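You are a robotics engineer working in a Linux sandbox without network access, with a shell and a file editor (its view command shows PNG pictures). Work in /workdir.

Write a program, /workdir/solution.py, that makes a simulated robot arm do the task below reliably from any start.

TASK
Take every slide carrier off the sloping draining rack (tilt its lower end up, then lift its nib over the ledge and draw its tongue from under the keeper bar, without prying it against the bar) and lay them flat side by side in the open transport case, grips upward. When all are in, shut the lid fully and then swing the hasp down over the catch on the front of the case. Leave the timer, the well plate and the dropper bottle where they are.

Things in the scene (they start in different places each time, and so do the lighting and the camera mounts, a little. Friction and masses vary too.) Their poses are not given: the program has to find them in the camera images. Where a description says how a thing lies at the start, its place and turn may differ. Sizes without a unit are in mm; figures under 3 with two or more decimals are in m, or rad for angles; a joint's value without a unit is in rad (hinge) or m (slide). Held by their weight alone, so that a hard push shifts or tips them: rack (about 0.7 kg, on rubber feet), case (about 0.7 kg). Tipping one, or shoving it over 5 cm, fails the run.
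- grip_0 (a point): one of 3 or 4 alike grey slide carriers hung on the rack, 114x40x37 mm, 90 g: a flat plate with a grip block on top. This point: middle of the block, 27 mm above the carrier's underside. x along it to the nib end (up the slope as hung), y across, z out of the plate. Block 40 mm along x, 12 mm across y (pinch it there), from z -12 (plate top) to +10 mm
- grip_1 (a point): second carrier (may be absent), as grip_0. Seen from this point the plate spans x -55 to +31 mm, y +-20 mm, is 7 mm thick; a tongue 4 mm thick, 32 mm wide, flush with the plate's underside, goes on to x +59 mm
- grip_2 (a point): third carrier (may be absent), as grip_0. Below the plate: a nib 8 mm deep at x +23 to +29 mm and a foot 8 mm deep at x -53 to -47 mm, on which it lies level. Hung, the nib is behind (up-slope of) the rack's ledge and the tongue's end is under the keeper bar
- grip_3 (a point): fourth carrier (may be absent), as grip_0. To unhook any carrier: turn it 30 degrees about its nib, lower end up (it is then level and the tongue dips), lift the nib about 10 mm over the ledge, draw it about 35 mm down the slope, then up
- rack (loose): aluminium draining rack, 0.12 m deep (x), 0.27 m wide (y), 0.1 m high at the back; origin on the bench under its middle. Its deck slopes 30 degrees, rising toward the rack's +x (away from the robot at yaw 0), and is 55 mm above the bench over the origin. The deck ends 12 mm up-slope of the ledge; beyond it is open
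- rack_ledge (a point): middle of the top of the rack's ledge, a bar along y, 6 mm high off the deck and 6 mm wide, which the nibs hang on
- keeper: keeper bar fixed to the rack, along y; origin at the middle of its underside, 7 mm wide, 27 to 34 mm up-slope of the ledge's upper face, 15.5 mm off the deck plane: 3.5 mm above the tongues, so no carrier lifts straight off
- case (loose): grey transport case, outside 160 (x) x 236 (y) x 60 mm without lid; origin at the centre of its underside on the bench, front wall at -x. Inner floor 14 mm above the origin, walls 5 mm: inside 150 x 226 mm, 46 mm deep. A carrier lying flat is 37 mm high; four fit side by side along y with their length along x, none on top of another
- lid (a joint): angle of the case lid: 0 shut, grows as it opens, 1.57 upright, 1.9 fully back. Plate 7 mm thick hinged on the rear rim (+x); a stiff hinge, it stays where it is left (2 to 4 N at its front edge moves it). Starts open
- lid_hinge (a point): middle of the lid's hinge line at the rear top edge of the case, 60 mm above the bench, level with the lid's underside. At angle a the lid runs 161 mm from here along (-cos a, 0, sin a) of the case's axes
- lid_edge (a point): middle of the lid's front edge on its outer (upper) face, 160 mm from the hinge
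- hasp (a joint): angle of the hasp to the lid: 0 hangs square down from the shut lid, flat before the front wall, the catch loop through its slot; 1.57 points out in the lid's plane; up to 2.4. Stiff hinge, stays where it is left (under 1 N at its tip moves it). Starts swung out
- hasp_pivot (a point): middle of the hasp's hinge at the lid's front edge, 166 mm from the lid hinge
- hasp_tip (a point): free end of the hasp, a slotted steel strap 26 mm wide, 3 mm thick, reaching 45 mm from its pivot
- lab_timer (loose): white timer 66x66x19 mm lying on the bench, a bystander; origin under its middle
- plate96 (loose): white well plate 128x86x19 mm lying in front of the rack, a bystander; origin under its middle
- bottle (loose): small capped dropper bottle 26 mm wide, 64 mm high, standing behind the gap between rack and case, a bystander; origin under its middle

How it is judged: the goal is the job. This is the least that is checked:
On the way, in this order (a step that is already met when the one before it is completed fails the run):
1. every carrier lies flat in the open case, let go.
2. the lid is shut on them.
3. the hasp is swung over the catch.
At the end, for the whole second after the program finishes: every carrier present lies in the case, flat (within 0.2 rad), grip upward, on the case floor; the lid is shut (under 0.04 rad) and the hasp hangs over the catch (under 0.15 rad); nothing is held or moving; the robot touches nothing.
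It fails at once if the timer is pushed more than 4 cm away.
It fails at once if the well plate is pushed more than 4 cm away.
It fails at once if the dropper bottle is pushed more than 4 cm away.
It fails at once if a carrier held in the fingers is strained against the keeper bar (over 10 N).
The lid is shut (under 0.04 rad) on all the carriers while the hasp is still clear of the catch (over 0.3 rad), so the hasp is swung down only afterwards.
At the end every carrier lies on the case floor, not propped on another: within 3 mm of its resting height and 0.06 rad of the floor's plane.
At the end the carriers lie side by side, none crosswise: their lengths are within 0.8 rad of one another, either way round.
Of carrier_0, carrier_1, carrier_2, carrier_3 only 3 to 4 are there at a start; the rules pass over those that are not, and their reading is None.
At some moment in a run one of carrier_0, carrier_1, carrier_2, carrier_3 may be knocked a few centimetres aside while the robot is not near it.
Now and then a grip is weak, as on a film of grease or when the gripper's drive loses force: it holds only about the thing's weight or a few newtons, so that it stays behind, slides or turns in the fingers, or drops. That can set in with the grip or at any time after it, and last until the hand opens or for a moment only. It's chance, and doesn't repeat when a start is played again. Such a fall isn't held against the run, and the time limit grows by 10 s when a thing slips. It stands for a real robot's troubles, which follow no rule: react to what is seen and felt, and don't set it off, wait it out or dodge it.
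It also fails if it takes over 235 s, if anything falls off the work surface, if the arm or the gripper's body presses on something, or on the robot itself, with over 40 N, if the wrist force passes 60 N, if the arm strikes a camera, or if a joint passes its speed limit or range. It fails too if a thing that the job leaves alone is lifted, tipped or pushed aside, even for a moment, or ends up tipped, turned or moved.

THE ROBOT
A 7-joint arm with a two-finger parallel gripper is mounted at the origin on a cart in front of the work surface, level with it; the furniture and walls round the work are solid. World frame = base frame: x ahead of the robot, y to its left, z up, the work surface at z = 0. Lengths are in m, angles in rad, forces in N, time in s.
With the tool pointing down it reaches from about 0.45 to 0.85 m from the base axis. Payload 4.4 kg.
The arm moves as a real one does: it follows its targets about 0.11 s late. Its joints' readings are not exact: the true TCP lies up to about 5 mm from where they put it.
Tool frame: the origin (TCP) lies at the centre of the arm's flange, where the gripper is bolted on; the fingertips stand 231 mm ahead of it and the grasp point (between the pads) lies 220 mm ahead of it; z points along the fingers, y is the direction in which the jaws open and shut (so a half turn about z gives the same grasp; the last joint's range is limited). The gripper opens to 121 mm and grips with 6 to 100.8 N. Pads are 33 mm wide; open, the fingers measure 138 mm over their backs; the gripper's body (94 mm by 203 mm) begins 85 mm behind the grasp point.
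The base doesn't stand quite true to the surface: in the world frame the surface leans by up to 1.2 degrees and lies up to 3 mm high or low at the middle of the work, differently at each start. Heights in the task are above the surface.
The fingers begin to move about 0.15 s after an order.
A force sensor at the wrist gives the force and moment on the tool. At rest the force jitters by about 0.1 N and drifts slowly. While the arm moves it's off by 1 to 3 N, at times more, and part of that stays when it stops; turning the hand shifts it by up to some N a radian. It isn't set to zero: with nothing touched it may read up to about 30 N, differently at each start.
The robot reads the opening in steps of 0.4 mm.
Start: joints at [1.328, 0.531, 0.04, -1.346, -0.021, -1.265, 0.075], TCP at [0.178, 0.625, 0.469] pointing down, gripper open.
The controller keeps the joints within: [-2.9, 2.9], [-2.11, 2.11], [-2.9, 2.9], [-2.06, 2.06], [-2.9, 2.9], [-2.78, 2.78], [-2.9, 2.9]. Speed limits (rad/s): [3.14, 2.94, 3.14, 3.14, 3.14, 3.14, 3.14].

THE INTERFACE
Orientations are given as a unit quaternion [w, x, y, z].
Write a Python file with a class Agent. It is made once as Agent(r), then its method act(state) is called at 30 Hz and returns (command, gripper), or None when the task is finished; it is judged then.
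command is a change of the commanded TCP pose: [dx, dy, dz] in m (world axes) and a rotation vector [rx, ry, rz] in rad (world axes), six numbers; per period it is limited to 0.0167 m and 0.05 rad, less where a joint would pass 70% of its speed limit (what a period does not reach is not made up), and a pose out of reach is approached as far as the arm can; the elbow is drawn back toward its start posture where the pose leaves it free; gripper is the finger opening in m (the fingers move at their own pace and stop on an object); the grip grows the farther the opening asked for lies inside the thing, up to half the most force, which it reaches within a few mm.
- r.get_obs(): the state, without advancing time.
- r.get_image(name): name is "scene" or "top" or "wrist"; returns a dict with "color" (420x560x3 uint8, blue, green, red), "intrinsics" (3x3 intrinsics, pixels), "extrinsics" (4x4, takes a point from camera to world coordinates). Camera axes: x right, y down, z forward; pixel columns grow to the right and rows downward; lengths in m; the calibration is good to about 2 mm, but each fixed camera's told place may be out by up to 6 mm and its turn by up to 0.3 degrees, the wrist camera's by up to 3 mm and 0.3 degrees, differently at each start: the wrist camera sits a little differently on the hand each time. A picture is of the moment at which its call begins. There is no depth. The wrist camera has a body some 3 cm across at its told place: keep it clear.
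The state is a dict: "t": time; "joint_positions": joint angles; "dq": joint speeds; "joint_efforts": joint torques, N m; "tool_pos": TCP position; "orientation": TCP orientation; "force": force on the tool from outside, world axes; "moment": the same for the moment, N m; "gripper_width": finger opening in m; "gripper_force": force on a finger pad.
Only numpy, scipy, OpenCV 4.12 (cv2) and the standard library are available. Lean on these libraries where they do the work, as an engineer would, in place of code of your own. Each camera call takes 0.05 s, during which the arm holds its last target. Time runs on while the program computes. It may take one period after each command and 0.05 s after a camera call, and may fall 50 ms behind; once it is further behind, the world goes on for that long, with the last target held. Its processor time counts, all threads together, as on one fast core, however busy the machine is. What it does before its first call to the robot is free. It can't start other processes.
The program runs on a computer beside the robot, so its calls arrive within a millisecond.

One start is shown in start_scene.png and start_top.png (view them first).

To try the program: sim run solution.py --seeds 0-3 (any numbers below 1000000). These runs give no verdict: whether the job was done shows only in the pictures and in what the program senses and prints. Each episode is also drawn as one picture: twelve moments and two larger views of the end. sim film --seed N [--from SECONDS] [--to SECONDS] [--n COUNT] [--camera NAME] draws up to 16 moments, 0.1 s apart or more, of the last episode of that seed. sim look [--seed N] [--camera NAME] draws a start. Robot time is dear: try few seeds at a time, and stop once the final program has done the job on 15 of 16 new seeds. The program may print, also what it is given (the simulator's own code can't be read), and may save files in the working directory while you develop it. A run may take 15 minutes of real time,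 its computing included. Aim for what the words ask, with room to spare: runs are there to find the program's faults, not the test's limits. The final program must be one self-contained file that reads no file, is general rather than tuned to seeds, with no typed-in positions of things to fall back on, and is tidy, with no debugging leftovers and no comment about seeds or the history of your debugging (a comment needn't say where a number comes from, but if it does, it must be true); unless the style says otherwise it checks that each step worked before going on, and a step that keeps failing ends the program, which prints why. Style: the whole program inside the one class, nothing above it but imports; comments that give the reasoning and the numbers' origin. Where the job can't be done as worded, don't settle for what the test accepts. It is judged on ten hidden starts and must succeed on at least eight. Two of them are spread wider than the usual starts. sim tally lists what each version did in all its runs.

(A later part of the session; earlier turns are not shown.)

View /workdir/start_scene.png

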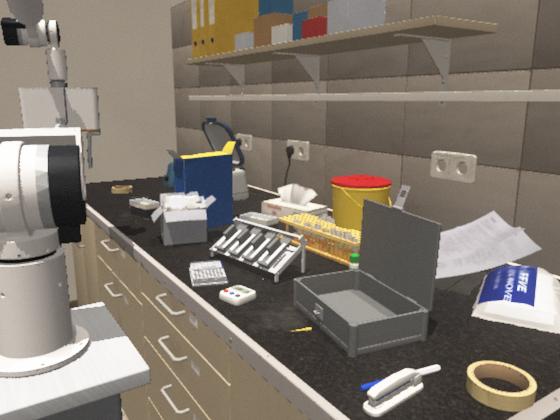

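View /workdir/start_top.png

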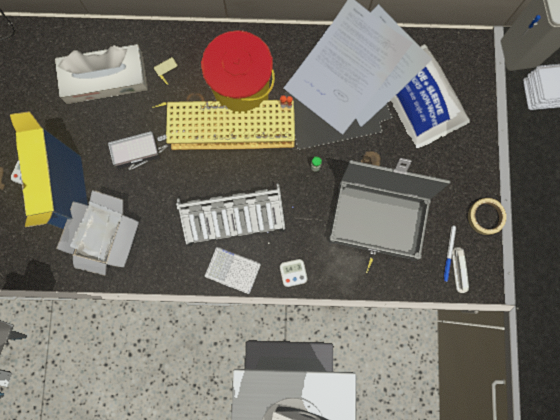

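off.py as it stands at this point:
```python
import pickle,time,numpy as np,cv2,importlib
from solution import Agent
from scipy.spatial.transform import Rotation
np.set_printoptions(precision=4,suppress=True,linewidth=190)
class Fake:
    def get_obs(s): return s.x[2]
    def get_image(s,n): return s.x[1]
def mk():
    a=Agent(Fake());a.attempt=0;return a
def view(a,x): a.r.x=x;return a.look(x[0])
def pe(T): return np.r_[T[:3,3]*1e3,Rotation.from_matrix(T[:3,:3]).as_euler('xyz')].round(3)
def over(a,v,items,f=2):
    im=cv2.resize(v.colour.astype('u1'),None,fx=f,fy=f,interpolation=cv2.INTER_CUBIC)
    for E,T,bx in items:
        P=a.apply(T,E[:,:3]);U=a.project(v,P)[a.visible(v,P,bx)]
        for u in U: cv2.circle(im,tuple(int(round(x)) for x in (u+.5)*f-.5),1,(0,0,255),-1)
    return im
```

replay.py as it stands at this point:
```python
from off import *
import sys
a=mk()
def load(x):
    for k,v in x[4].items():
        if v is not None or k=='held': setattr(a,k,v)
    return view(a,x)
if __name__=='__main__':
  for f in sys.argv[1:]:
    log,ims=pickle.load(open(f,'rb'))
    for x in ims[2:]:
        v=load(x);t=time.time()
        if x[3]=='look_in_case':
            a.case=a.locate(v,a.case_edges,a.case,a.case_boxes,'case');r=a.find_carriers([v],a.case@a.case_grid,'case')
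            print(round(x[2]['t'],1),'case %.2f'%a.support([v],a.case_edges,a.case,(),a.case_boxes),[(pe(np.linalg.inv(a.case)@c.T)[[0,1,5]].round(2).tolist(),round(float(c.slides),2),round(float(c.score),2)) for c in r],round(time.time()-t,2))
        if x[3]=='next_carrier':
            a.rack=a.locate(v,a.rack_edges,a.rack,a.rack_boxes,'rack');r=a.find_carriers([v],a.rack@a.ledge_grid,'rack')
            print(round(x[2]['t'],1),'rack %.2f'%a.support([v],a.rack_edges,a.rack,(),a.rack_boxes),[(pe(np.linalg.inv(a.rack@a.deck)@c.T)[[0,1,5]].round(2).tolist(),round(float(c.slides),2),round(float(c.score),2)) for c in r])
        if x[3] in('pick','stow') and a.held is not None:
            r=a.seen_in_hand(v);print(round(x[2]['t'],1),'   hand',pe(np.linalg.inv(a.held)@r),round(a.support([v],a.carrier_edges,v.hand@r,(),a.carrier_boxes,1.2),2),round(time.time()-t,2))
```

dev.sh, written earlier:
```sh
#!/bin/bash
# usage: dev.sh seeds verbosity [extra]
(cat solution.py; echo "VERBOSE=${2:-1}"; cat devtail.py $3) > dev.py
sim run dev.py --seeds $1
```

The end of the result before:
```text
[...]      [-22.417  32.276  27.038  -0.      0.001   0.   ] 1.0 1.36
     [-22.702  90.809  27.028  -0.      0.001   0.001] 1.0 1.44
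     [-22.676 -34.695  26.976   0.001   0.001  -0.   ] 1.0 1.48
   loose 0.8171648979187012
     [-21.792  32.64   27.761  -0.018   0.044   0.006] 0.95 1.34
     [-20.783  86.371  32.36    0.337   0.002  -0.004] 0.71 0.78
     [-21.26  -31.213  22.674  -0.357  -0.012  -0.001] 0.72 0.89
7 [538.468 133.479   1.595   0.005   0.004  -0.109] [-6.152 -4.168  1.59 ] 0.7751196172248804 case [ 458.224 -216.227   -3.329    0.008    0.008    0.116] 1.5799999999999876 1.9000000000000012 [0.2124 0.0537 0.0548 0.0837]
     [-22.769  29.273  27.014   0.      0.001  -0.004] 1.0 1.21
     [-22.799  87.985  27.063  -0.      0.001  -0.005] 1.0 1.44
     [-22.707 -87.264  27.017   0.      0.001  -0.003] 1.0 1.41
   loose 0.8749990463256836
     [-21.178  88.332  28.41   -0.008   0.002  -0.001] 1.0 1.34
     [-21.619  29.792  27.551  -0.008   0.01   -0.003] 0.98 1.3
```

```bash
cd /workdir; time ./dev.sh 0,2,3,7 1
```

```text
seed 0: ran (120.52 s, 3.82 s of it while the program computed)
  peaks (forces smoothed over 0.04 s; joint_speed as a share of its limit): {'wrist_N': 15.85, 'joint_speed': 0.37}
  printed:
    3.8 hasp 1.78 case [ 523.518 -137.811   -1.299    0.01     0.003    0.084]
    3.8 rack [547.147 162.848   0.007   0.      0.     -0.162] case [ 523.518 -137.811   -1.299    0.01     0.003    0.084] lid 1.74 hasp 1.78
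    5.8 found case 
    7.9 found rack [-22.884 -25.125  -0.   ] 1.00 1.39 | [-22.929  24.569   0.   ] 0.98 1.44 | [-23.023  84.087  -0.001] 0.97 1.43
    19.9 lay [-13.635 -81.125  46.364  -0.      0.075  -0.   ] trouble 0.00 held [ 6.684  0.136 -3.982 -0.    -0.223  0.002]
    26.9 found case [ -8.73  -79.893  -0.007] 1.00 1.32
    30.3 found rack [-22.949  24.761   0.001] 1.00 1.46 | [-22.965  84.269  -0.   ] 0.94 1.42
    43.8 found case [-19.811 -75.814  -0.001] 1.00 1.24
    45.6 lay [-13.413 -27.019  45.198  -0.      0.075  -0.   ] trouble 0.00 held [ 5.977  0.046 -3.346 -0.001 -0.149  0.005]
    52.5 found case [-20.326 -76.188  -0.001] 1.00 1.37 | [ -9.337 -26.89   -0.001] 1.00 1.39
    55.9 found rack [-22.851  84.352   0.   ] 0.93 1.40
    67.9 lay [-13.5    26.929  45.321   0.      0.075  -0.   ] trouble 0.00 held [ 6.083  0.079 -3.452 -0.    -0.15   0.001]
    74.9 found case [-20.308 -75.994   0.007] 1.00 1.40 | [ -9.205 -26.828  -0.   ] 1.00 1.39 | [-9.287 28.005 -0.002] 0.98 1.37
    78.2 found rack 
    81.7 found loose 
    94 s, shutting the lid: the shut lid is not where it was expected
    96.6 hasp 1.74 case [ 522.851 -138.465    0.421    0.015    0.012    0.074]
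    107 s, shutting the lid: the shut lid is not where it was expected
    108.9 hasp 1.74 case [ 522.851 -138.465    0.421    0.015    0.012    0.074]
    119 s, shutting the lid: the shut lid is not where it was expected
    Stopped: shutting the lid failed 3 times, last because the shut lid is not where it was expected
    d/r_356064.pkl t=119.1
seed 2: ran (123.36 s, 3.02 s of it while the program computed)
  peaks (forces smoothed over 0.04 s; joint_speed as a share of its limit): {'wrist_N': 14.46, 'joint_speed': 0.31}
  printed:
    4.0 hasp 1.58 case [ 558.726 -206.475   -5.652    0.005   -0.003   -0.163]
    4.0 rack [529.223 160.492   0.006   0.      0.     -0.097] case [ 558.726 -206.475   -5.652    0.005   -0.003   -0.163] lid 1.58 hasp 1.58
    6.0 found case 
    9.7 found rack [-23.018  29.855   0.   ] 1.00 1.47 | [-23.135  85.006  -0.   ] 0.97 1.43 | [-22.966 -30.345   0.001] 1.00 1.47 | [-23.007 -85.477   0.002] 1.00 1.45
    22.4 lay [-13.905 -81.04   48.098   0.     -0.025  -0.   ] trouble 0.00 held [ 7.968  0.049 -4.664 -0.001 -0.347  0.002]
    30.1 found case [ -7.78  -81.016  -0.011] 1.00 1.39
    33.8 found rack [-23.009  29.798   0.002] 1.00 1.48 | [-23.106  84.978   0.001] 0.97 1.43 | [-22.915 -30.369   0.001] 1.00 1.47
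    46.4 lay [-13.64  -26.993  47.421   0.     -0.05    0.   ] trouble 0.00 held [ 7.161  0.003 -4.663 -0.001 -0.273  0.002]
    54.0 found case [ -8.422 -26.892   0.006] 0.89 1.34 | [ -7.698 -80.915  -0.009] 1.00 1.44
    57.7 found rack [-23.13   30.17    0.001] 1.00 1.43 | [-23.135  91.979   0.003] 0.98 1.44
    70.2 lay [-13.388  27.018  46.335  -0.     -0.05    0.   ] trouble 0.00 held [ 6.339 -0.017 -4.16  -0.    -0.2    0.   ]
    77.9 found case [-8.601 27.075  0.011] 0.94 1.33 | [ -8.424 -26.943   0.006] 0.94 1.41 | [ -7.71  -80.974  -0.007] 1.00 1.44
    81.6 found rack [-23.058  92.042   0.004] 0.98 1.43
    94.4 lay [-12.17   81.034  45.917   0.     -0.05    0.   ] trouble 0.00 held [ 4.851 -0.05  -4.247  0.001 -0.148 -0.004]
    101.7 found case [-8.726 27.091  0.009] 0.99 1.38 | [ -8.218 -27.008   0.005] 0.92 1.38 | [ -8.019 -80.635   0.002] 0.97 1.40 | [-8.623 80.801  0.001] 0.86 1.15
    113.2 hasp 1.75 case [ 559.367 -206.165   -2.731    0.01     0.006   -0.166]
    121.9 hasp 0.09 case [ 559.867 -205.609   -1.693    0.009    0.002   -0.167]
    Done: 4 carriers packed, lid shut, hasp over the catch.
    d/r_336341.pkl t=121.9
seed 3: ran (122.03 s, 2.9 s of it while the program computed)
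  peaks (forces smoothed over 0.04 s; joint_speed as a share of its limit): {'wrist_N': 15.55, 'joint_speed': 0.34}
  printed:
    3.9 hasp 1.24 case [ 528.977 -199.198   -5.336    0.008   -0.014   -0.121]
    3.9 rack [550.981 176.328   0.006   0.      0.     -0.001] case [ 528.977 -199.198   -5.336    0.008   -0.014   -0.121] lid 1.67 hasp 1.24
    5.9 found case 
    9.4 found rack [-22.935  34.156  -0.001] 1.00 1.48 | [-22.999 -30.005  -0.001] 1.00 1.48 | [-22.865 -91.613  -0.001] 1.00 1.48 | [-23.062  89.09    0.001] 1.00 1.46
    22.2 lay [-13.787 -81.187  47.174   0.      0.025  -0.   ] trouble 0.00 held [ 7.237  0.17  -4.386  0.001 -0.273 -0.003]
    29.8 found case [ -9.129 -80.286  -0.007] 0.78 1.11
    33.3 found rack [-23.059 -30.079  -0.002] 1.00 1.46 | [-23.082  34.144  -0.001] 1.00 1.46 | [-23.108 109.042   0.   ] 1.00 1.45
    46.0 lay [-13.494 -27.142  46.581   0.     -0.025  -0.   ] trouble 0.00 held [ 6.601  0.129 -4.215  0.001 -0.225 -0.003]
    53.6 found case [ -8.69  -80.408  -0.008] 0.83 1.14 | [ -8.831 -26.486   0.005] 0.86 1.21
    57.1 found rack [-22.916  34.114  -0.002] 1.00 1.48 | [-22.918 109.035   0.001] 1.00 1.46
    69.8 lay [-13.117  26.879  46.057   0.      0.     -0.   ] trouble 0.00 held [ 6.021  0.107 -3.937  0.001 -0.2   -0.003]
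    76.8 found case [-8.757 27.735 -0.001] 0.90 1.18 | [ -8.769 -80.339  -0.006] 0.94 1.29 | [ -8.993 -26.353   0.007] 0.83 1.20
    80.3 found rack [-22.975 109.073   0.002] 1.00 1.47
    93.1 lay [-13.123  80.926  45.53    0.      0.025   0.   ] trouble 0.00 held [ 5.836  0.066 -3.565  0.    -0.176 -0.002]
    100.3 found case [-8.748 27.675 -0.001] 0.91 1.26 | [ -8.825 -80.389  -0.007] 0.91 1.22 | [ -9.045 -26.482   0.005] 0.89 1.26 | [-8.807 81.689 -0.005] 1.00 1.29
    112.0 hasp 1.24 case [ 530.866 -198.369   -2.7      0.014   -0.013   -0.122]
    120.6 hasp 0.09 case [ 531.76  -197.675   -1.651    0.014   -0.017   -0.123]
    Done: 4 carriers packed, lid shut, hasp over the catch.
    d/r_327326.pkl t=120.6
seed 7: ran (77.25 s, 2.63 s of it while the program computed)
  peaks (forces smoothed over 0.04 s; joint_speed as a share of its limit): {'wrist_N': 2.12, 'joint_speed': 0.68}
  printed:
    3.9 hasp 1.94 case [ 456.799 -217.362   -8.229    0.016   -0.007    0.119]
    3.9 rack [545.038 136.95    0.006   0.      0.     -0.11 ] case [ 456.799 -217.362   -8.229    0.016   -0.007    0.119] lid 1.58 hasp 1.94
    6.0 found case 
    11 s, packing the carriers: the arm cannot reach the pose
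    15.2 found case 
    20 s, packing the carriers: the arm cannot reach the pose
    24.4 found case 
    30 s, packing the carriers: the arm cannot reach the pose
    33.8 found case 
    39 s, packing the carriers: the arm cannot reach the pose
    43.0 found case 
    48 s, packing the carriers: the arm cannot reach the pose
    52.3 found case 
    57 s, packing the carriers: the arm cannot reach the pose
    61.5 found case 
    67 s, packing the carriers: the arm cannot reach the pose
    70.8 found case 
    76 s, packing the carriers: the arm cannot reach the pose
    Stopped: packing the carriers failed 8 times, last because the arm cannot reach the pose
    d/r_342938.pkl t=76.0
seed 0 drawn, picture: /workdir/pics/film_16_0.png
seed 2 drawn, picture: /workdir/pics/film_16_2.png
seed 3 drawn, picture: /workdir/pics/film_16_3.png
seed 7 drawn, picture: /workdir/pics/film_16_7.png
4 run

real	1m21.171s
user	0m0.019s
sys	0m0.014s
```

```bash
cd /workdir; cp d/r_356064.pkl d/run0.pkl; cp d/r_336341.pkl d/run2.pkl; cp d/r_327326.pkl d/run3.pkl; cp d/r_342938.pkl d/run7.pkl; python3 - <<'E'
from off import *
o=[]
for f,ts in (('d/run0.pkl',(43,52,74,94,96)),('d/run2.pkl',(101,113,121)),('d/run3.pkl',(29,100,112,120))):
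    log,ims=pickle.load(open(f,'rb'))
    for t in ts:
        x=min(ims,key=lambda x:abs(x[2]['t']-t-.4));im=x[1]['color'][:305].copy();cv2.putText(im,'%s %.1f %s'%(f,x[2]['t'],x[3]),(5,15),0,.5,(0,255,255));o.append(im)
cv2.imwrite('m.png',np.vstack([np.hstack(o[i:i+3]) for i in range(0,len(o),3)]))
log,ims=pickle.load(open('d/run7.pkl','rb'));a=mk()
for l in log[150:360:6]:
    a.state=l[0];H=a.hand();print(round(l[0]['t'],1),pe(l[1]),pe(np.linalg.inv(l[1])@H),l[0]['joint_positions'].round(2),round(np.linalg.norm(a.apply(l[1],a.WRIST)-a.SHOULDER),3))
E
```

View /workdir/m.png

```text
5.4 [ 381.534 -228.982  161.256    0.016   -0.007    0.119] [ 0.393 -0.165  0.228 -0.001 -0.     0.001] [ 1.92 -0.57 -1.71 -1.97 -0.61 -1.15  0.34] 0.507
5.6 [ 381.534 -228.982  161.256    0.016   -0.007    0.119] [ 0.162 -0.421  1.077 -0.003 -0.     0.001] [ 1.91 -0.59 -1.69 -1.97 -0.63 -1.16  0.35] 0.507
5.8 [ 381.534 -228.982  161.256    0.016   -0.007    0.119] [-0.023 -0.489  0.588 -0.002  0.     0.   ] [ 1.9  -0.6  -1.67 -1.97 -0.64 -1.18  0.36] 0.507
6.4 [ 381.538 -228.955  161.259    0.016   -0.007    0.119] [ 0.293 -0.384  0.446 -0.001 -0.     0.   ] [ 1.89 -0.62 -1.65 -1.97 -0.66 -1.19  0.38] 0.507
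6.6 [ 382.331 -222.492  162.094    0.015   -0.011    0.115] [-0.264 -5.728  0.556 -0.002  0.002  0.001] [ 1.88 -0.62 -1.64 -1.97 -0.66 -1.2   0.39] 0.503
6.8 [ 385.312 -198.204  165.232    0.012   -0.026    0.1  ] [ -3.186 -14.696  -1.349   0.      0.009   0.005] [ 1.89 -0.62 -1.61 -1.99 -0.66 -1.19  0.44] 0.492
7.0 [ 388.799 -169.795  168.902    0.009   -0.044    0.083] [ -2.847 -15.473  -1.068  -0.      0.009   0.007] [ 1.92 -0.59 -1.59 -2.02 -0.65 -1.15  0.51] 0.48
7.2 [ 392.285 -141.385  172.571    0.007   -0.062    0.066] [ -2.285 -14.762  -0.984   0.002   0.009   0.01 ] [ 1.95 -0.55 -1.58 -2.05 -0.63 -1.11  0.58] 0.469
7.4 [ 395.772 -112.975  176.241    0.005   -0.081    0.049] [  2.639 -17.099   3.306   0.      0.013   0.009] [ 2.02 -0.49 -1.62 -2.05 -0.59 -1.07  0.62] 0.46
7.6 [399.259 -84.565 179.911   0.003  -0.099   0.032] [  7.724 -17.867   6.396   0.004   0.018   0.01 ] [ 2.08 -0.46 -1.63 -2.05 -0.56 -1.05  0.68] 0.453
7.8 [402.745 -56.155 183.581   0.002  -0.117   0.015] [ 11.916 -18.575   8.857   0.006   0.022   0.01 ] [ 2.14 -0.43 -1.63 -2.05 -0.55 -1.04  0.75] 0.447
8.0 [406.232 -27.745 187.251   0.     -0.135  -0.002] [ 15.318 -18.859  10.621   0.007   0.026   0.01 ] [ 2.21 -0.41 -1.63 -2.05 -0.54 -1.03  0.82] 0.444
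8.2 [409.719   0.665 190.921  -0.001  -0.154  -0.019] [ 17.415 -19.003  11.394   0.007   0.029   0.008] [ 2.27 -0.39 -1.63 -2.05 -0.55 -1.02  0.91] 0.442
8.4 [413.206  29.075 194.591  -0.001  -0.172  -0.036] [ 18.784 -18.709  11.452   0.007   0.03    0.008] [ 2.34 -0.38 -1.63 -2.06 -0.56 -1.02  1.01] 0.442
8.6 [416.692  57.485 198.261  -0.001  -0.19   -0.053] [ 19.552 -17.982  11.051   0.008   0.03    0.008] [ 2.41 -0.38 -1.61 -2.06 -0.59 -1.03  1.12] 0.444
8.8 [420.179  85.895 201.93   -0.001  -0.209  -0.071] [ 19.644 -18.373  10.36    0.007   0.03    0.008] [ 2.48 -0.39 -1.6  -2.05 -0.62 -1.05  1.23] 0.449
9.0 [423.666 114.305 205.6    -0.001  -0.227  -0.088] [ 20.155 -18.002   9.806   0.007   0.03    0.008] [ 2.56 -0.4  -1.6  -2.04 -0.66 -1.07  1.34] 0.455
9.2 [426.861 140.336 208.963  -0.     -0.244  -0.104] [ 20.4   -14.627   9.99    0.008   0.028   0.009] [ 2.65 -0.41 -1.6  -2.03 -0.69 -1.1   1.44] 0.462
9.4 [428.005 149.659 210.167  -0.     -0.25   -0.109] [20.981 -4.675 10.717  0.007  0.022  0.005] [ 2.7  -0.43 -1.6  -2.02 -0.72 -1.13  1.51] 0.465
9.6 [428.024 149.818 210.188   0.     -0.25   -0.11 ] [21.421 -2.232 10.876  0.006  0.021  0.002] [ 2.7  -0.45 -1.58 -2.02 -0.74 -1.14  1.54] 0.465
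9.8 [428.024 149.818 210.188   0.     -0.25   -0.11 ] [21.822 -2.608 10.866  0.006  0.021  0.   ] [ 2.7  -0.46 -1.57 -2.01 -0.75 -1.15  1.54] 0.465
10.0 [445.214 145.511 225.244   0.006  -0.23   -0.109] [ 1.144 -0.181  0.559  0.     0.001 -0.   ] [ 2.7  -0.46 -1.56 -2.01 -0.75 -1.16  1.55] 0.491
10.2 [437.05  147.556 218.094   0.003  -0.239  -0.11 ] [ 6.276 -1.318  2.811  0.001  0.005 -0.003] [ 2.7  -0.46 -1.56 -2.03 -0.76 -1.15  1.57] 0.479
10.4 [428.887 149.602 210.943   0.     -0.249  -0.11 ] [ 7.919  0.972  4.795 -0.001  0.006  0.   ] [ 2.71 -0.46 -1.55 -2.05 -0.78 -1.15  1.61] 0.467
10.6 [428.024 149.818 210.188   0.     -0.25   -0.11 ] [ 7.1    4.166  4.73  -0.002  0.007  0.001] [ 2.72 -0.47 -1.54 -2.06 -0.78 -1.16  1.63] 0.465
10.8 [432.602 152.479 214.919  -0.002  -0.244  -0.109] [ 1.624  0.884  1.093 -0.001  0.002  0.   ] [ 2.72 -0.47 -1.54 -2.06 -0.78 -1.16  1.63] 0.474
11.0 [428.068 149.843 210.233  -0.     -0.25   -0.11 ] [ 6.892  3.819  4.524 -0.003  0.007  0.001] [ 2.72 -0.47 -1.54 -2.06 -0.78 -1.16  1.63] 0.465
11.2 [434.089 152.268 216.272  -0.004  -0.243  -0.109] [ 0.134 -0.157  0.016 -0.001 -0.    -0.001] [ 2.72 -0.47 -1.54 -2.06 -0.78 -1.16  1.63] 0.477
11.4 [432.218 138.112 214.233  -0.004  -0.233  -0.101] [ 1.349  9.498  1.465 -0.003 -0.004 -0.004] [ 2.71 -0.47 -1.54 -2.06 -0.78 -1.16  1.61] 0.472
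11.6 [428.514 110.1   210.198  -0.004  -0.215  -0.084] [ 5.222 16.702  4.906 -0.004 -0.002 -0.006] [ 2.64 -0.45 -1.55 -2.06 -0.74 -1.13  1.51] 0.464
11.8 [424.771  81.787 206.119  -0.004  -0.197  -0.067] [ 9.679 17.068  7.778 -0.007  0.001 -0.009] [ 2.57 -0.43 -1.56 -2.06 -0.69 -1.1   1.39] 0.458
12.0 [421.028  53.474 202.041  -0.004  -0.179  -0.05 ] [12.624 17.507  9.882 -0.007  0.004 -0.009] [ 2.49 -0.41 -1.58 -2.06 -0.65 -1.08  1.27] 0.453
12.2 [417.284  25.16  197.962  -0.003  -0.161  -0.033] [14.472 17.558 11.344 -0.008  0.006 -0.009] [ 2.42 -0.41 -1.58 -2.06 -0.62 -1.06  1.16] 0.451
12.4 [413.541  -3.153 193.884  -0.002  -0.142  -0.016] [15.051 18.067 12.051 -0.006  0.007 -0.007] [ 2.35 -0.41 -1.59 -2.06 -0.59 -1.06  1.05] 0.45
12.6 [409.798 -31.466 189.805  -0.001  -0.124   0.001] [15.186 16.541 12.254 -0.009  0.006 -0.009] [ 2.28 -0.41 -1.6  -2.06 -0.57 -1.05  0.95] 0.452
```

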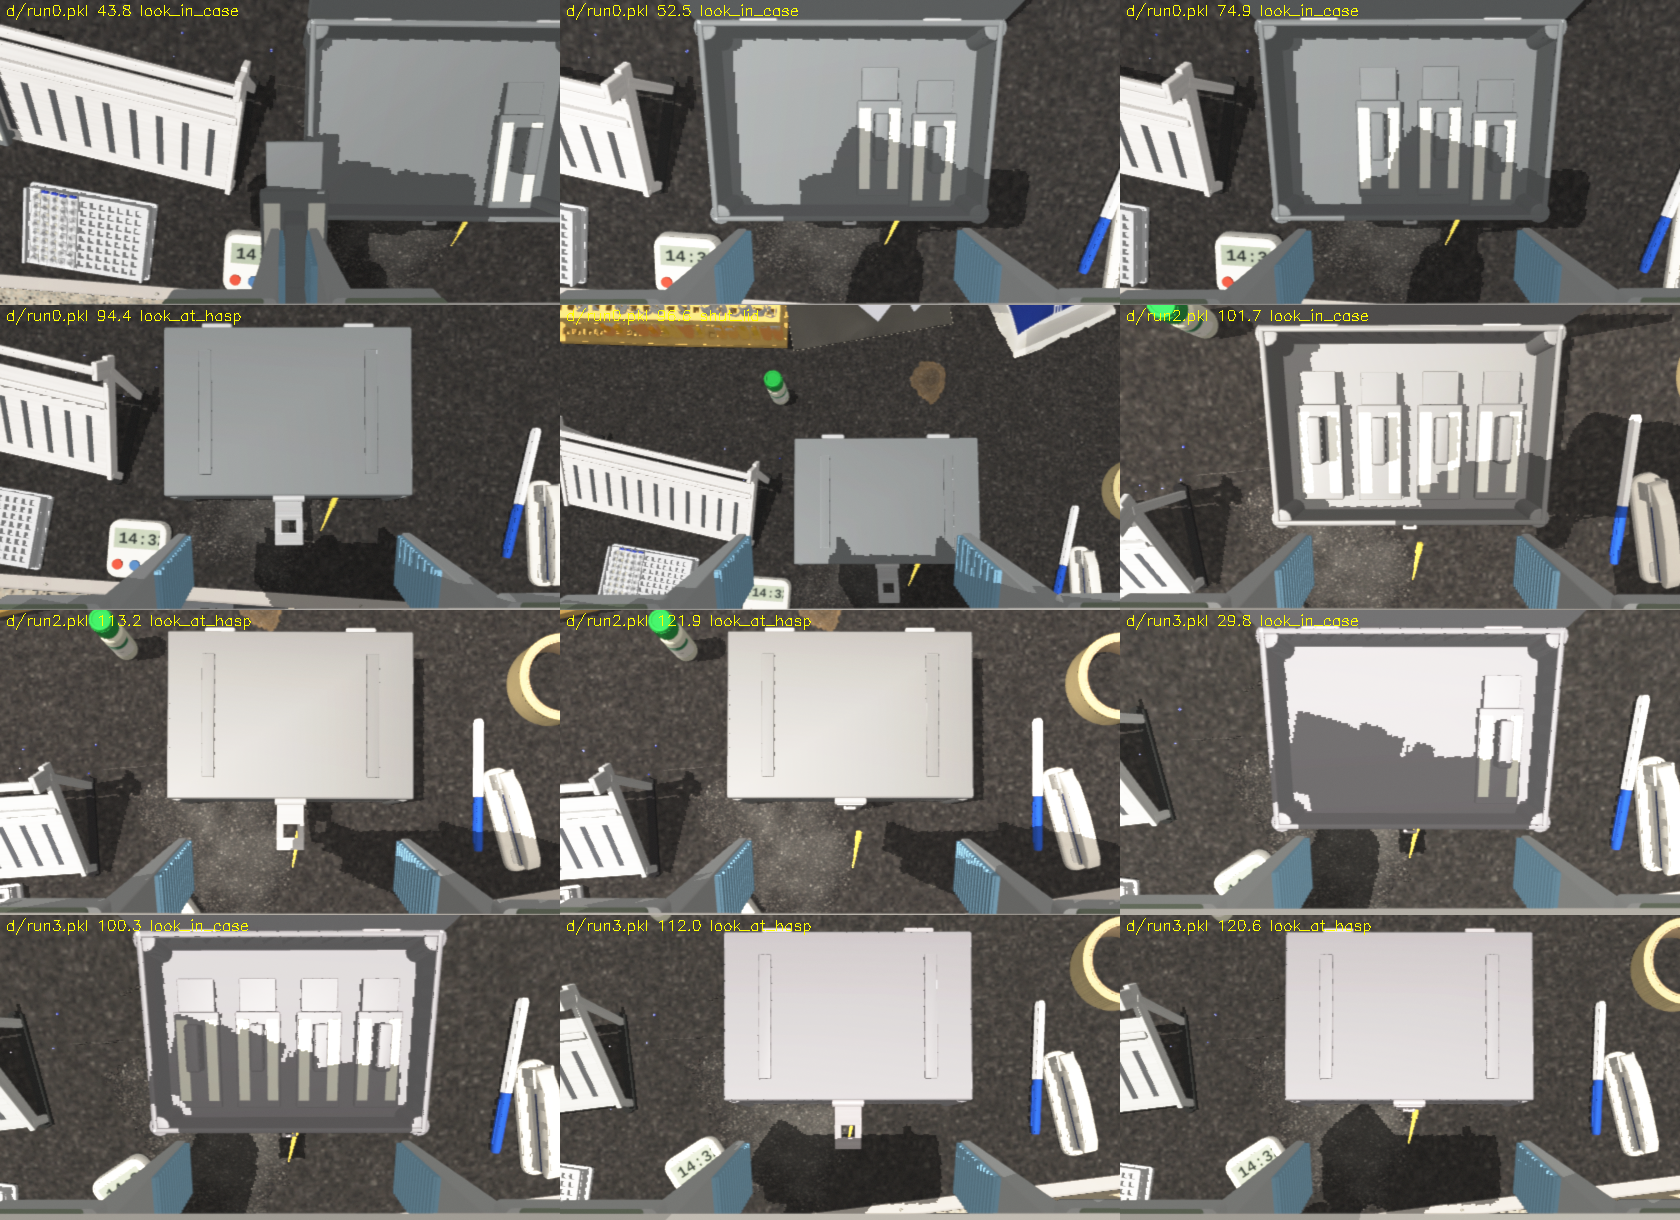

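```bash
cd /workdir; cat > ik.py <<'E'
import numpy as np,cv2
from scipy.spatial.transform import Rotation
OFF=np.array([[0,0,.287],[0,.0827,0],[0,0,.521],[0,-.0703,0],[0,0,.4001],[0,-.0504,0],[0,0,.1448],[0,0,0]])
AX=np.array([[0,0,1],[0,1,0],[0,0,1],[0,-1,0],[0,0,1],[0,-1,0],[0,0,1.]])
Q0=np.array([1.328,0.531,0.04,-1.346,-0.021,-1.265,0.075]);LIM=np.array([2.9,2.11,2.9,2.055,2.9,2.78,2.9])
def fk(q):
    R=np.eye(3);p=np.zeros(3);A=[];P=[]
    for i in range(7):
        p=p+R@OFF[i];A.append(R@AX[i]);P.append(p);R=R@cv2.Rodrigues(AX[i]*q[i])[0]
    A=np.array(A);J=np.vstack([np.cross(A,p-np.array(P)).T,A.T])
    T=np.eye(4);T[:3,:3]=R@np.diag([-1,-1,1]);T[:3,3]=p
    return T,J
def solve(q,T,k=.02,W=np.ones(7)):
    q=q.copy()
    for it in range(4):
        C,J=fk(q);e=np.r_[T[:3,3]-C[:3,3],Rotation.from_matrix(T[:3,:3]@C[:3,:3].T).as_rotvec()]
        free=np.ones(7,bool)
        for _ in range(2):
            Jf=J*free;Ji=Jf.T@np.linalg.inv(Jf@Jf.T+1e-6*np.eye(6))
            d=Ji@e
            if it==0: d=d+(np.diag(free*1.)-Ji@Jf)@(k*W*(Q0-q))
            bad=(abs(q+d)>LIM+1e-9)&free
            if not bad.any(): break
            if it>0 or True: free&=~(bad&(abs(q)>LIM-1e-3))
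        q=np.clip(q+d,-LIM,LIM)
    return q
if __name__=='__main__':
    import pickle
    np.set_printoptions(precision=2,suppress=True,linewidth=170)
    t2h=np.diag([1,-1,-1,1.]);t2h[2,3]=.22
    for f in ('d/run3.pkl','d/run7.pkl'):
        log=pickle.load(open(f,'rb'))[0];Q=np.array([l[0]['joint_positions'] for l in log]);print(Q.min(0),Q.max(0))
        log=log[1:1000]
        for k in (.005,.01,.02,.04):
            q=Q0;E=[]
            for i,l in enumerate(log[:-4]):
                q=solve(q,l[1]@np.linalg.inv(t2h),k);E.append(q-log[i+3][0]['joint_positions'])
            print(f,k,np.abs(E).mean(0),np.abs(E).max(0))
E
python3 ik.py
cat > t9.py <<'E'
from replay import *
o=[]
for f in ('d/run0.pkl','d/run1.pkl','d/run2.pkl','d/run3.pkl'):
    log,ims=pickle.load(open(f,'rb'))
    X=[x for x in ims if x[3]=='look_at_hasp'];load(X[0]);C=a.case.copy()
    for x in X[:2]:
        v=load(x);a.case=C
        T=a.fit([v],a.shut_edges,a.case,(.004,.004,1e-5,1e-5,1e-5,.05),(6,4,4))
        r=[]
        for sel in (a.shut_edges[:,0]<-.08,a.shut_edges[:,1]>.117,a.shut_edges[:,1]<-.117,a.shut_edges[:,0]>.079):
            m=a.match(v,a.shut_edges[sel],T,5,[]);r.append(np.median(m.offset))
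        print(f,round(x[2]['t']),pe(np.linalg.inv(C)@T),np.round(r,1))
        a.case=T;a.lid=0;a.measure_hasp(v,np.arange(-.05,2.4,.015));print('  hasp',a.hasp)
        im=over(a,v,[(a.shut_edges,T,[]),(a.hasp_edges,a.hasp_frame(a.hasp),[])],8);c=(a.project(v,a.apply(T,[(-.1,0,.06)]))[0]*8).astype(int)
        o.append(im[c[1]-220:c[1]+280,c[0]-220:c[0]+220])
    if f!='d/run0.pkl':
        t=X[-1][2]['t'];L=[l for l in log if t-5.2<l[0]['t']<t-2.2]
        for l in L[::6]:
            a.state=l[0];print('     ',round(l[0]['t'],1),pe(np.linalg.inv(T)@a.hand())[:3].round(1),l[0]['force'].round(1))
cv2.imwrite('m.png',np.vstack([np.hstack(o[0::2]),np.hstack(o[1::2])]))
E
python3 t9.py
```

View /workdir/m.png

```text
[-0.42 -0.05 -1.02 -2.05 -0.13 -1.46 -1.08] [ 1.33  0.72  0.06 -1.08  0.88 -0.32  0.74]
d/run3.pkl 0.005 [0.11 0.05 0.17 0.04 0.12 0.02 0.11] [0.28 0.1  0.37 0.07 0.25 0.05 0.21]
d/run3.pkl 0.01 [0.1  0.05 0.15 0.03 0.11 0.02 0.1 ] [0.29 0.1  0.37 0.07 0.23 0.04 0.2 ]
d/run3.pkl 0.02 [0.1  0.04 0.15 0.03 0.11 0.02 0.1 ] [0.3  0.1  0.39 0.08 0.23 0.05 0.19]
d/run3.pkl 0.04 [0.1  0.05 0.15 0.03 0.11 0.02 0.1 ] [0.32 0.11 0.41 0.08 0.22 0.05 0.2 ]
[ 1.19 -0.67 -1.73 -2.06 -0.78 -1.29 -0.04] [ 2.72  0.53  0.04 -1.35 -0.   -1.02  1.63]
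d/run7.pkl 0.005 [4.26 2.14 3.71 3.29 1.85 1.34 1.58] [5.62 2.78 4.53 4.11 3.51 1.76 3.49]
d/run7.pkl 0.01 [0.09 0.35 0.25 0.14 2.31 2.18 2.51] [0.92 1.59 1.34 0.22 2.98 3.87 3.49]
d/run7.pkl 0.02 [1.58 0.75 0.91 0.03 0.79 0.3  1.05] [2.02 1.08 1.78 0.11 2.29 0.56 2.2 ]
d/run7.pkl 0.04 [0.66 2.46 1.27 0.04 3.35 1.56 3.58] [1.71 2.78 2.16 0.18 3.68 1.76 4.53]
d/run0.pkl 94 [-2.534  1.599  0.    -0.    -0.     0.001] [-1.3 -1.8 -1.5 -1.6]
  hasp 1.8849999999999998
d/run0.pkl 107 [-2.538  1.605  0.    -0.    -0.     0.001] [-1.3 -1.8 -1.5 -1.6]
  hasp 1.8699999999999999
d/run1.pkl 122 [ 1.028  1.067  0.    -0.    -0.     0.004] [-1.  -1.4 -1.3 -1.5]
  hasp 1.7349999999999999
d/run1.pkl 130 [ 1.115  1.483  0.    -0.    -0.     0.001] [-1.  -1.5 -1.3 -1.7]
  hasp 0.05499999999999999
      124.7 [-128.7   -0.2   44.6] [-4.2 -5.1 -2.9]
      124.8 [-126.4   -0.3   42.7] [-4.5 -5.2 -2.2]
      125.0 [-126.2   -0.4   42.8] [-4.5 -5.1 -2.1]
      125.2 [-126.1   -0.4   43. ] [-4.1 -5.3 -2.3]
      125.5 [-125.9   -0.5   43.1] [-4.9 -5.2 -2.2]
      125.7 [-123.5   -0.7   42. ] [-4.1 -5.7 -2.2]
      125.8 [-120.9   -0.6   40.1] [-4.1 -5.9 -2. ]
      126.0 [-118.4   -0.6   38.8] [-4.  -5.2 -1.7]
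      126.2 [-115.7   -0.9   37.7] [-4.1 -5.5 -2.3]
      126.5 [-112.9   -1.    36.9] [-4.4 -5.5 -2.3]
      126.7 [-110.    -0.8   36.3] [-4.5 -6.1 -2.4]
      126.8 [-107.    -0.5   35.9] [-4.4 -6.6 -3. ]
      127.0 [-104.3   -0.4   35.7] [-4.2 -6.4 -2.1]
      127.2 [-104.2   -0.4   35.7] [-4.7 -6.2 -2. ]
      127.5 [-104.2   -0.4   35.7] [-4.2 -5.9 -1.7]
d/run2.pkl 113 [ 0.44   0.315  0.    -0.    -0.    -0.005] [-0.9 -1.3 -1.3 -1.1]
  hasp 1.7349999999999999
d/run2.pkl 122 [ 0.898  0.923  0.    -0.    -0.    -0.004] [-0.9 -1.3 -1.2 -1.3]
  hasp 0.085
      116.7 [-126.7   -0.6   43.3] [-2.3 -3.1 -8.4]
      116.9 [-126.5   -0.6   43.6] [-2.4 -3.  -8.5]
      117.1 [-126.4   -0.6   43.6] [-2.5 -3.  -8.6]
      117.3 [-124.7   -0.7   43.2] [-2.8 -2.9 -8.9]
      117.5 [-122.1   -0.6   41.2] [-2.5 -2.7 -8.4]
      117.7 [-119.5   -0.7   39.8] [-2.7 -2.9 -8.1]
      117.9 [-116.6   -0.8   38.6] [-2.6 -2.2 -8.2]
      118.1 [-114.    -0.7   37.7] [-2.7 -2.9 -8.4]
      118.3 [-111.2   -0.6   37. ] [-2.8 -3.1 -8.2]
      118.5 [-108.3   -0.6   36.5] [-2.6 -2.6 -8.7]
      118.7 [-105.5   -0.7   36.3] [-2.3 -2.3 -8.4]
      118.9 [-104.5   -0.7   36. ] [-5.2 -2.1 -5.3]
      119.1 [-104.4   -0.7   36. ] [-5.6 -2.6 -5.8]
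      119.3 [-104.7   -0.4   35.9] [-0.3 -2.7 -8.4]
      119.5 [-115.7   -0.2   39.8] [-1.6 -3.1 -9.3]
d/run3.pkl 112 [ 1.145  1.663  0.    -0.    -0.     0.   ] [-0.7 -1.3 -1.1 -1.2]
  hasp 1.255
d/run3.pkl 121 [ 2.116  2.44   0.    -0.    -0.     0.001] [-0.8 -1.6 -1.3 -1.2]
  hasp 0.09999999999999999
      115.4 [-127.7   -0.6   42.6] [ 2.9 -0.8  0.5]
      115.6 [-127.5   -0.7   42.7] [ 3.2 -1.2  0.4]
      115.8 [-127.4   -0.7   42.8] [ 3.  -1.1  0.2]
      116.0 [-126.    -0.8   42.7] [ 2.6 -1.   0.1]
      116.2 [-123.4   -0.7   40.7] [ 2.7 -1.2  0.5]
      116.4 [-120.8   -0.9   39.2] [ 2.8 -0.9  0.7]
      116.6 [-118.1   -0.9   37.9] [ 2.3 -0.9  0.6]
      116.8 [-115.5   -0.9   37. ] [ 2.3 -1.   0. ]
      117.0 [-112.6   -0.8   36.3] [ 2.3 -1.1  0.3]
      117.2 [-109.7   -0.8   35.7] [ 2.2 -0.9 -0.1]
      117.4 [-106.8   -1.    35.5] [ 2.7 -0.8 -0.3]
      117.6 [-104.4   -0.9   35.3] [ 1.9 -1.8  0.1]
      117.8 [-104.4   -0.8   35.3] [ 1.5 -2.1  0.7]
      118.0 [-104.7   -0.6   35.2] [ 3.8 -1.5  0.4]
      118.2 [-115.5   -0.    36.8] [ 1.6 -0.8 -0.6]
```

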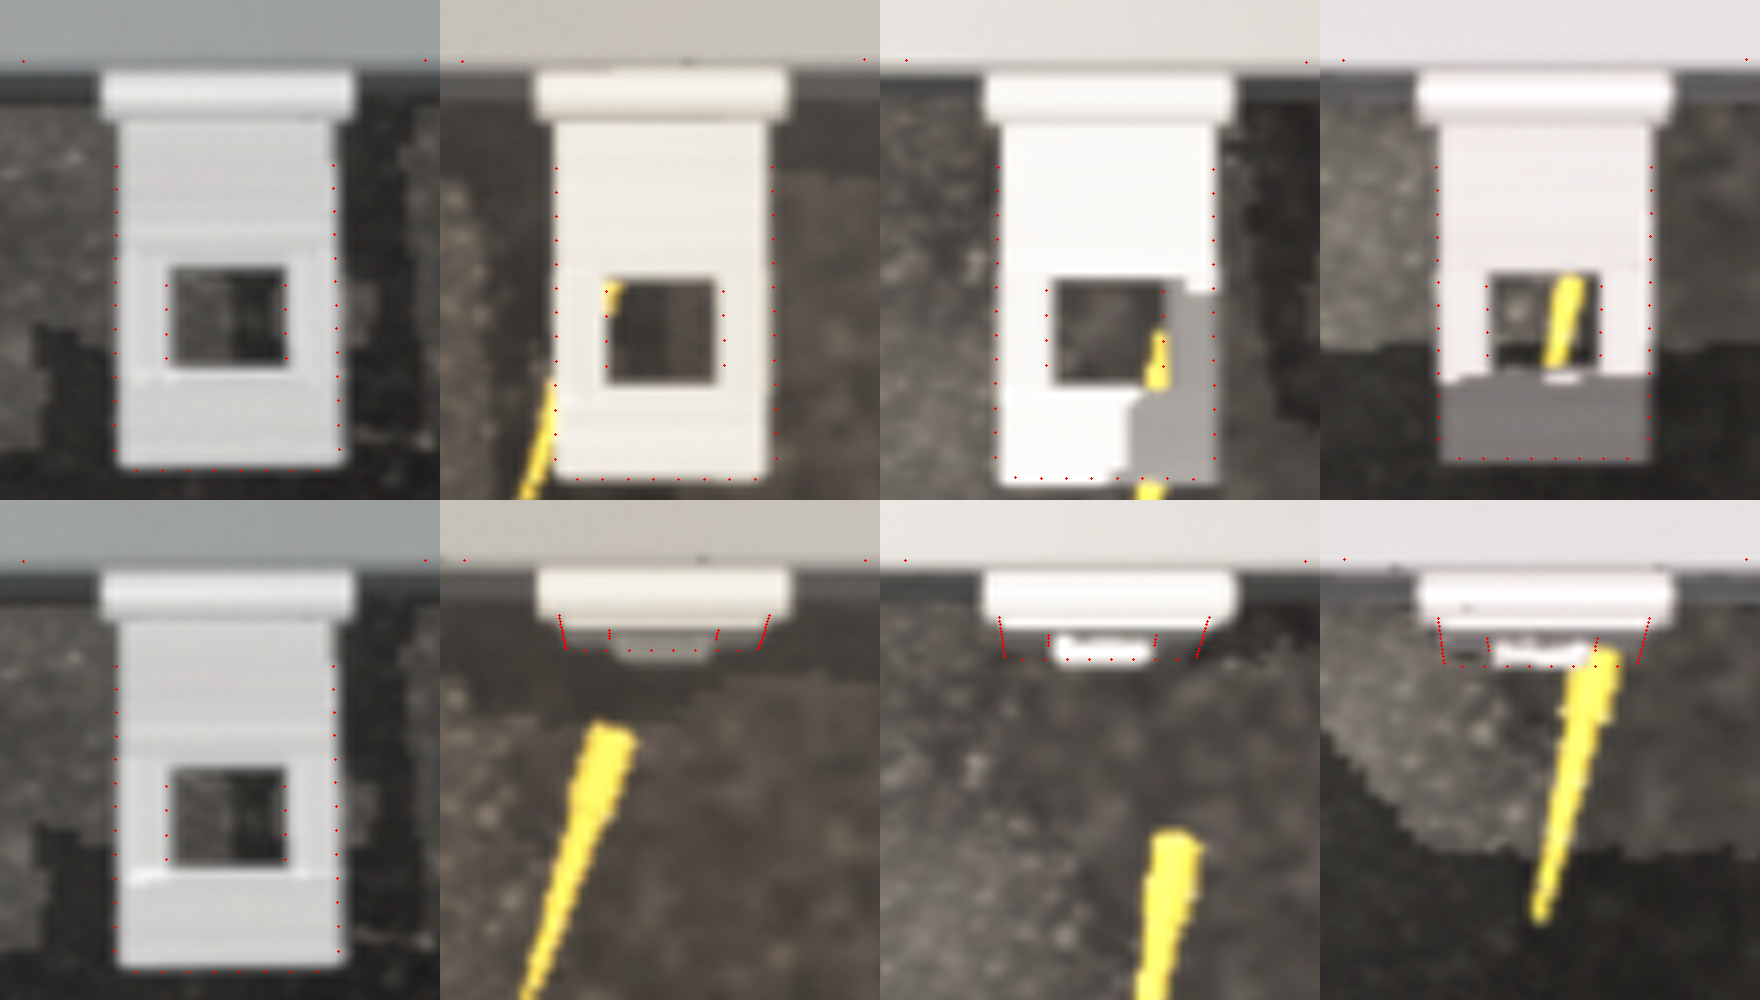

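```bash
cd /workdir; cat > t10.py <<'E'
from ik import *
import pickle
np.set_printoptions(precision=3,suppress=True,linewidth=170)
# regress the null-space velocity on the null-space components of (Q0-q)
A=[];b=[]
for f in ('d/run3.pkl','d/run7.pkl','d/run0.pkl','d/run2.pkl'):
    log=pickle.load(open(f,'rb'))[0]
    Q=np.array([l[0]['joint_positions'] for l in log]);t=np.array([l[0]['t'] for l in log])
    for i in range(3,len(Q)-4,2):
        if Q[i-3:i+4,3].min()<-2.03 or t[i+2]-t[i-2]>.14: continue
        J=fk(Q[i])[1];n=np.linalg.svd(J)[2][-1];n*=np.sign(n[2])
        A.append(n*(Q0-Q[i]));b.append(n@(Q[i+2]-Q[i-2])/4)
A=np.array(A);b=np.array(b);x=np.linalg.lstsq(A,b,rcond=None)[0];print(x*1e3,b.std(),(A@x-b).std())
s=A.sum(1)
for lo in np.arange(-1.2,1.3,.2):
    m=(s>lo)&(s<lo+.2)
    if m.any(): print(round(lo,1),m.sum(),np.percentile(b[m],[10,50,90])*1e3)
E
python3 t10.py
```

```text
[-2.212 23.657 14.34  25.817  4.651 25.947 -2.758] 0.002057296285923302 0.001386501222365744
-1.0 20 [-6.142 -2.752  0.566]
-0.8 435 [-2.734 -0.187  0.264]
-0.6 2183 [-0.023  0.329  1.473]
-0.4 598 [0.001 2.477 3.977]
-0.2 389 [-0.227  2.872  5.392]
-0.0 549 [-0.346  0.167  6.945]
0.2 435 [-0.436  0.82   5.67 ]
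0.4 14 [-0.717  6.131  7.523]
0.6 34 [-0.521  0.008  1.742]
0.8 34 [-0.345 -0.075  0.025]
```

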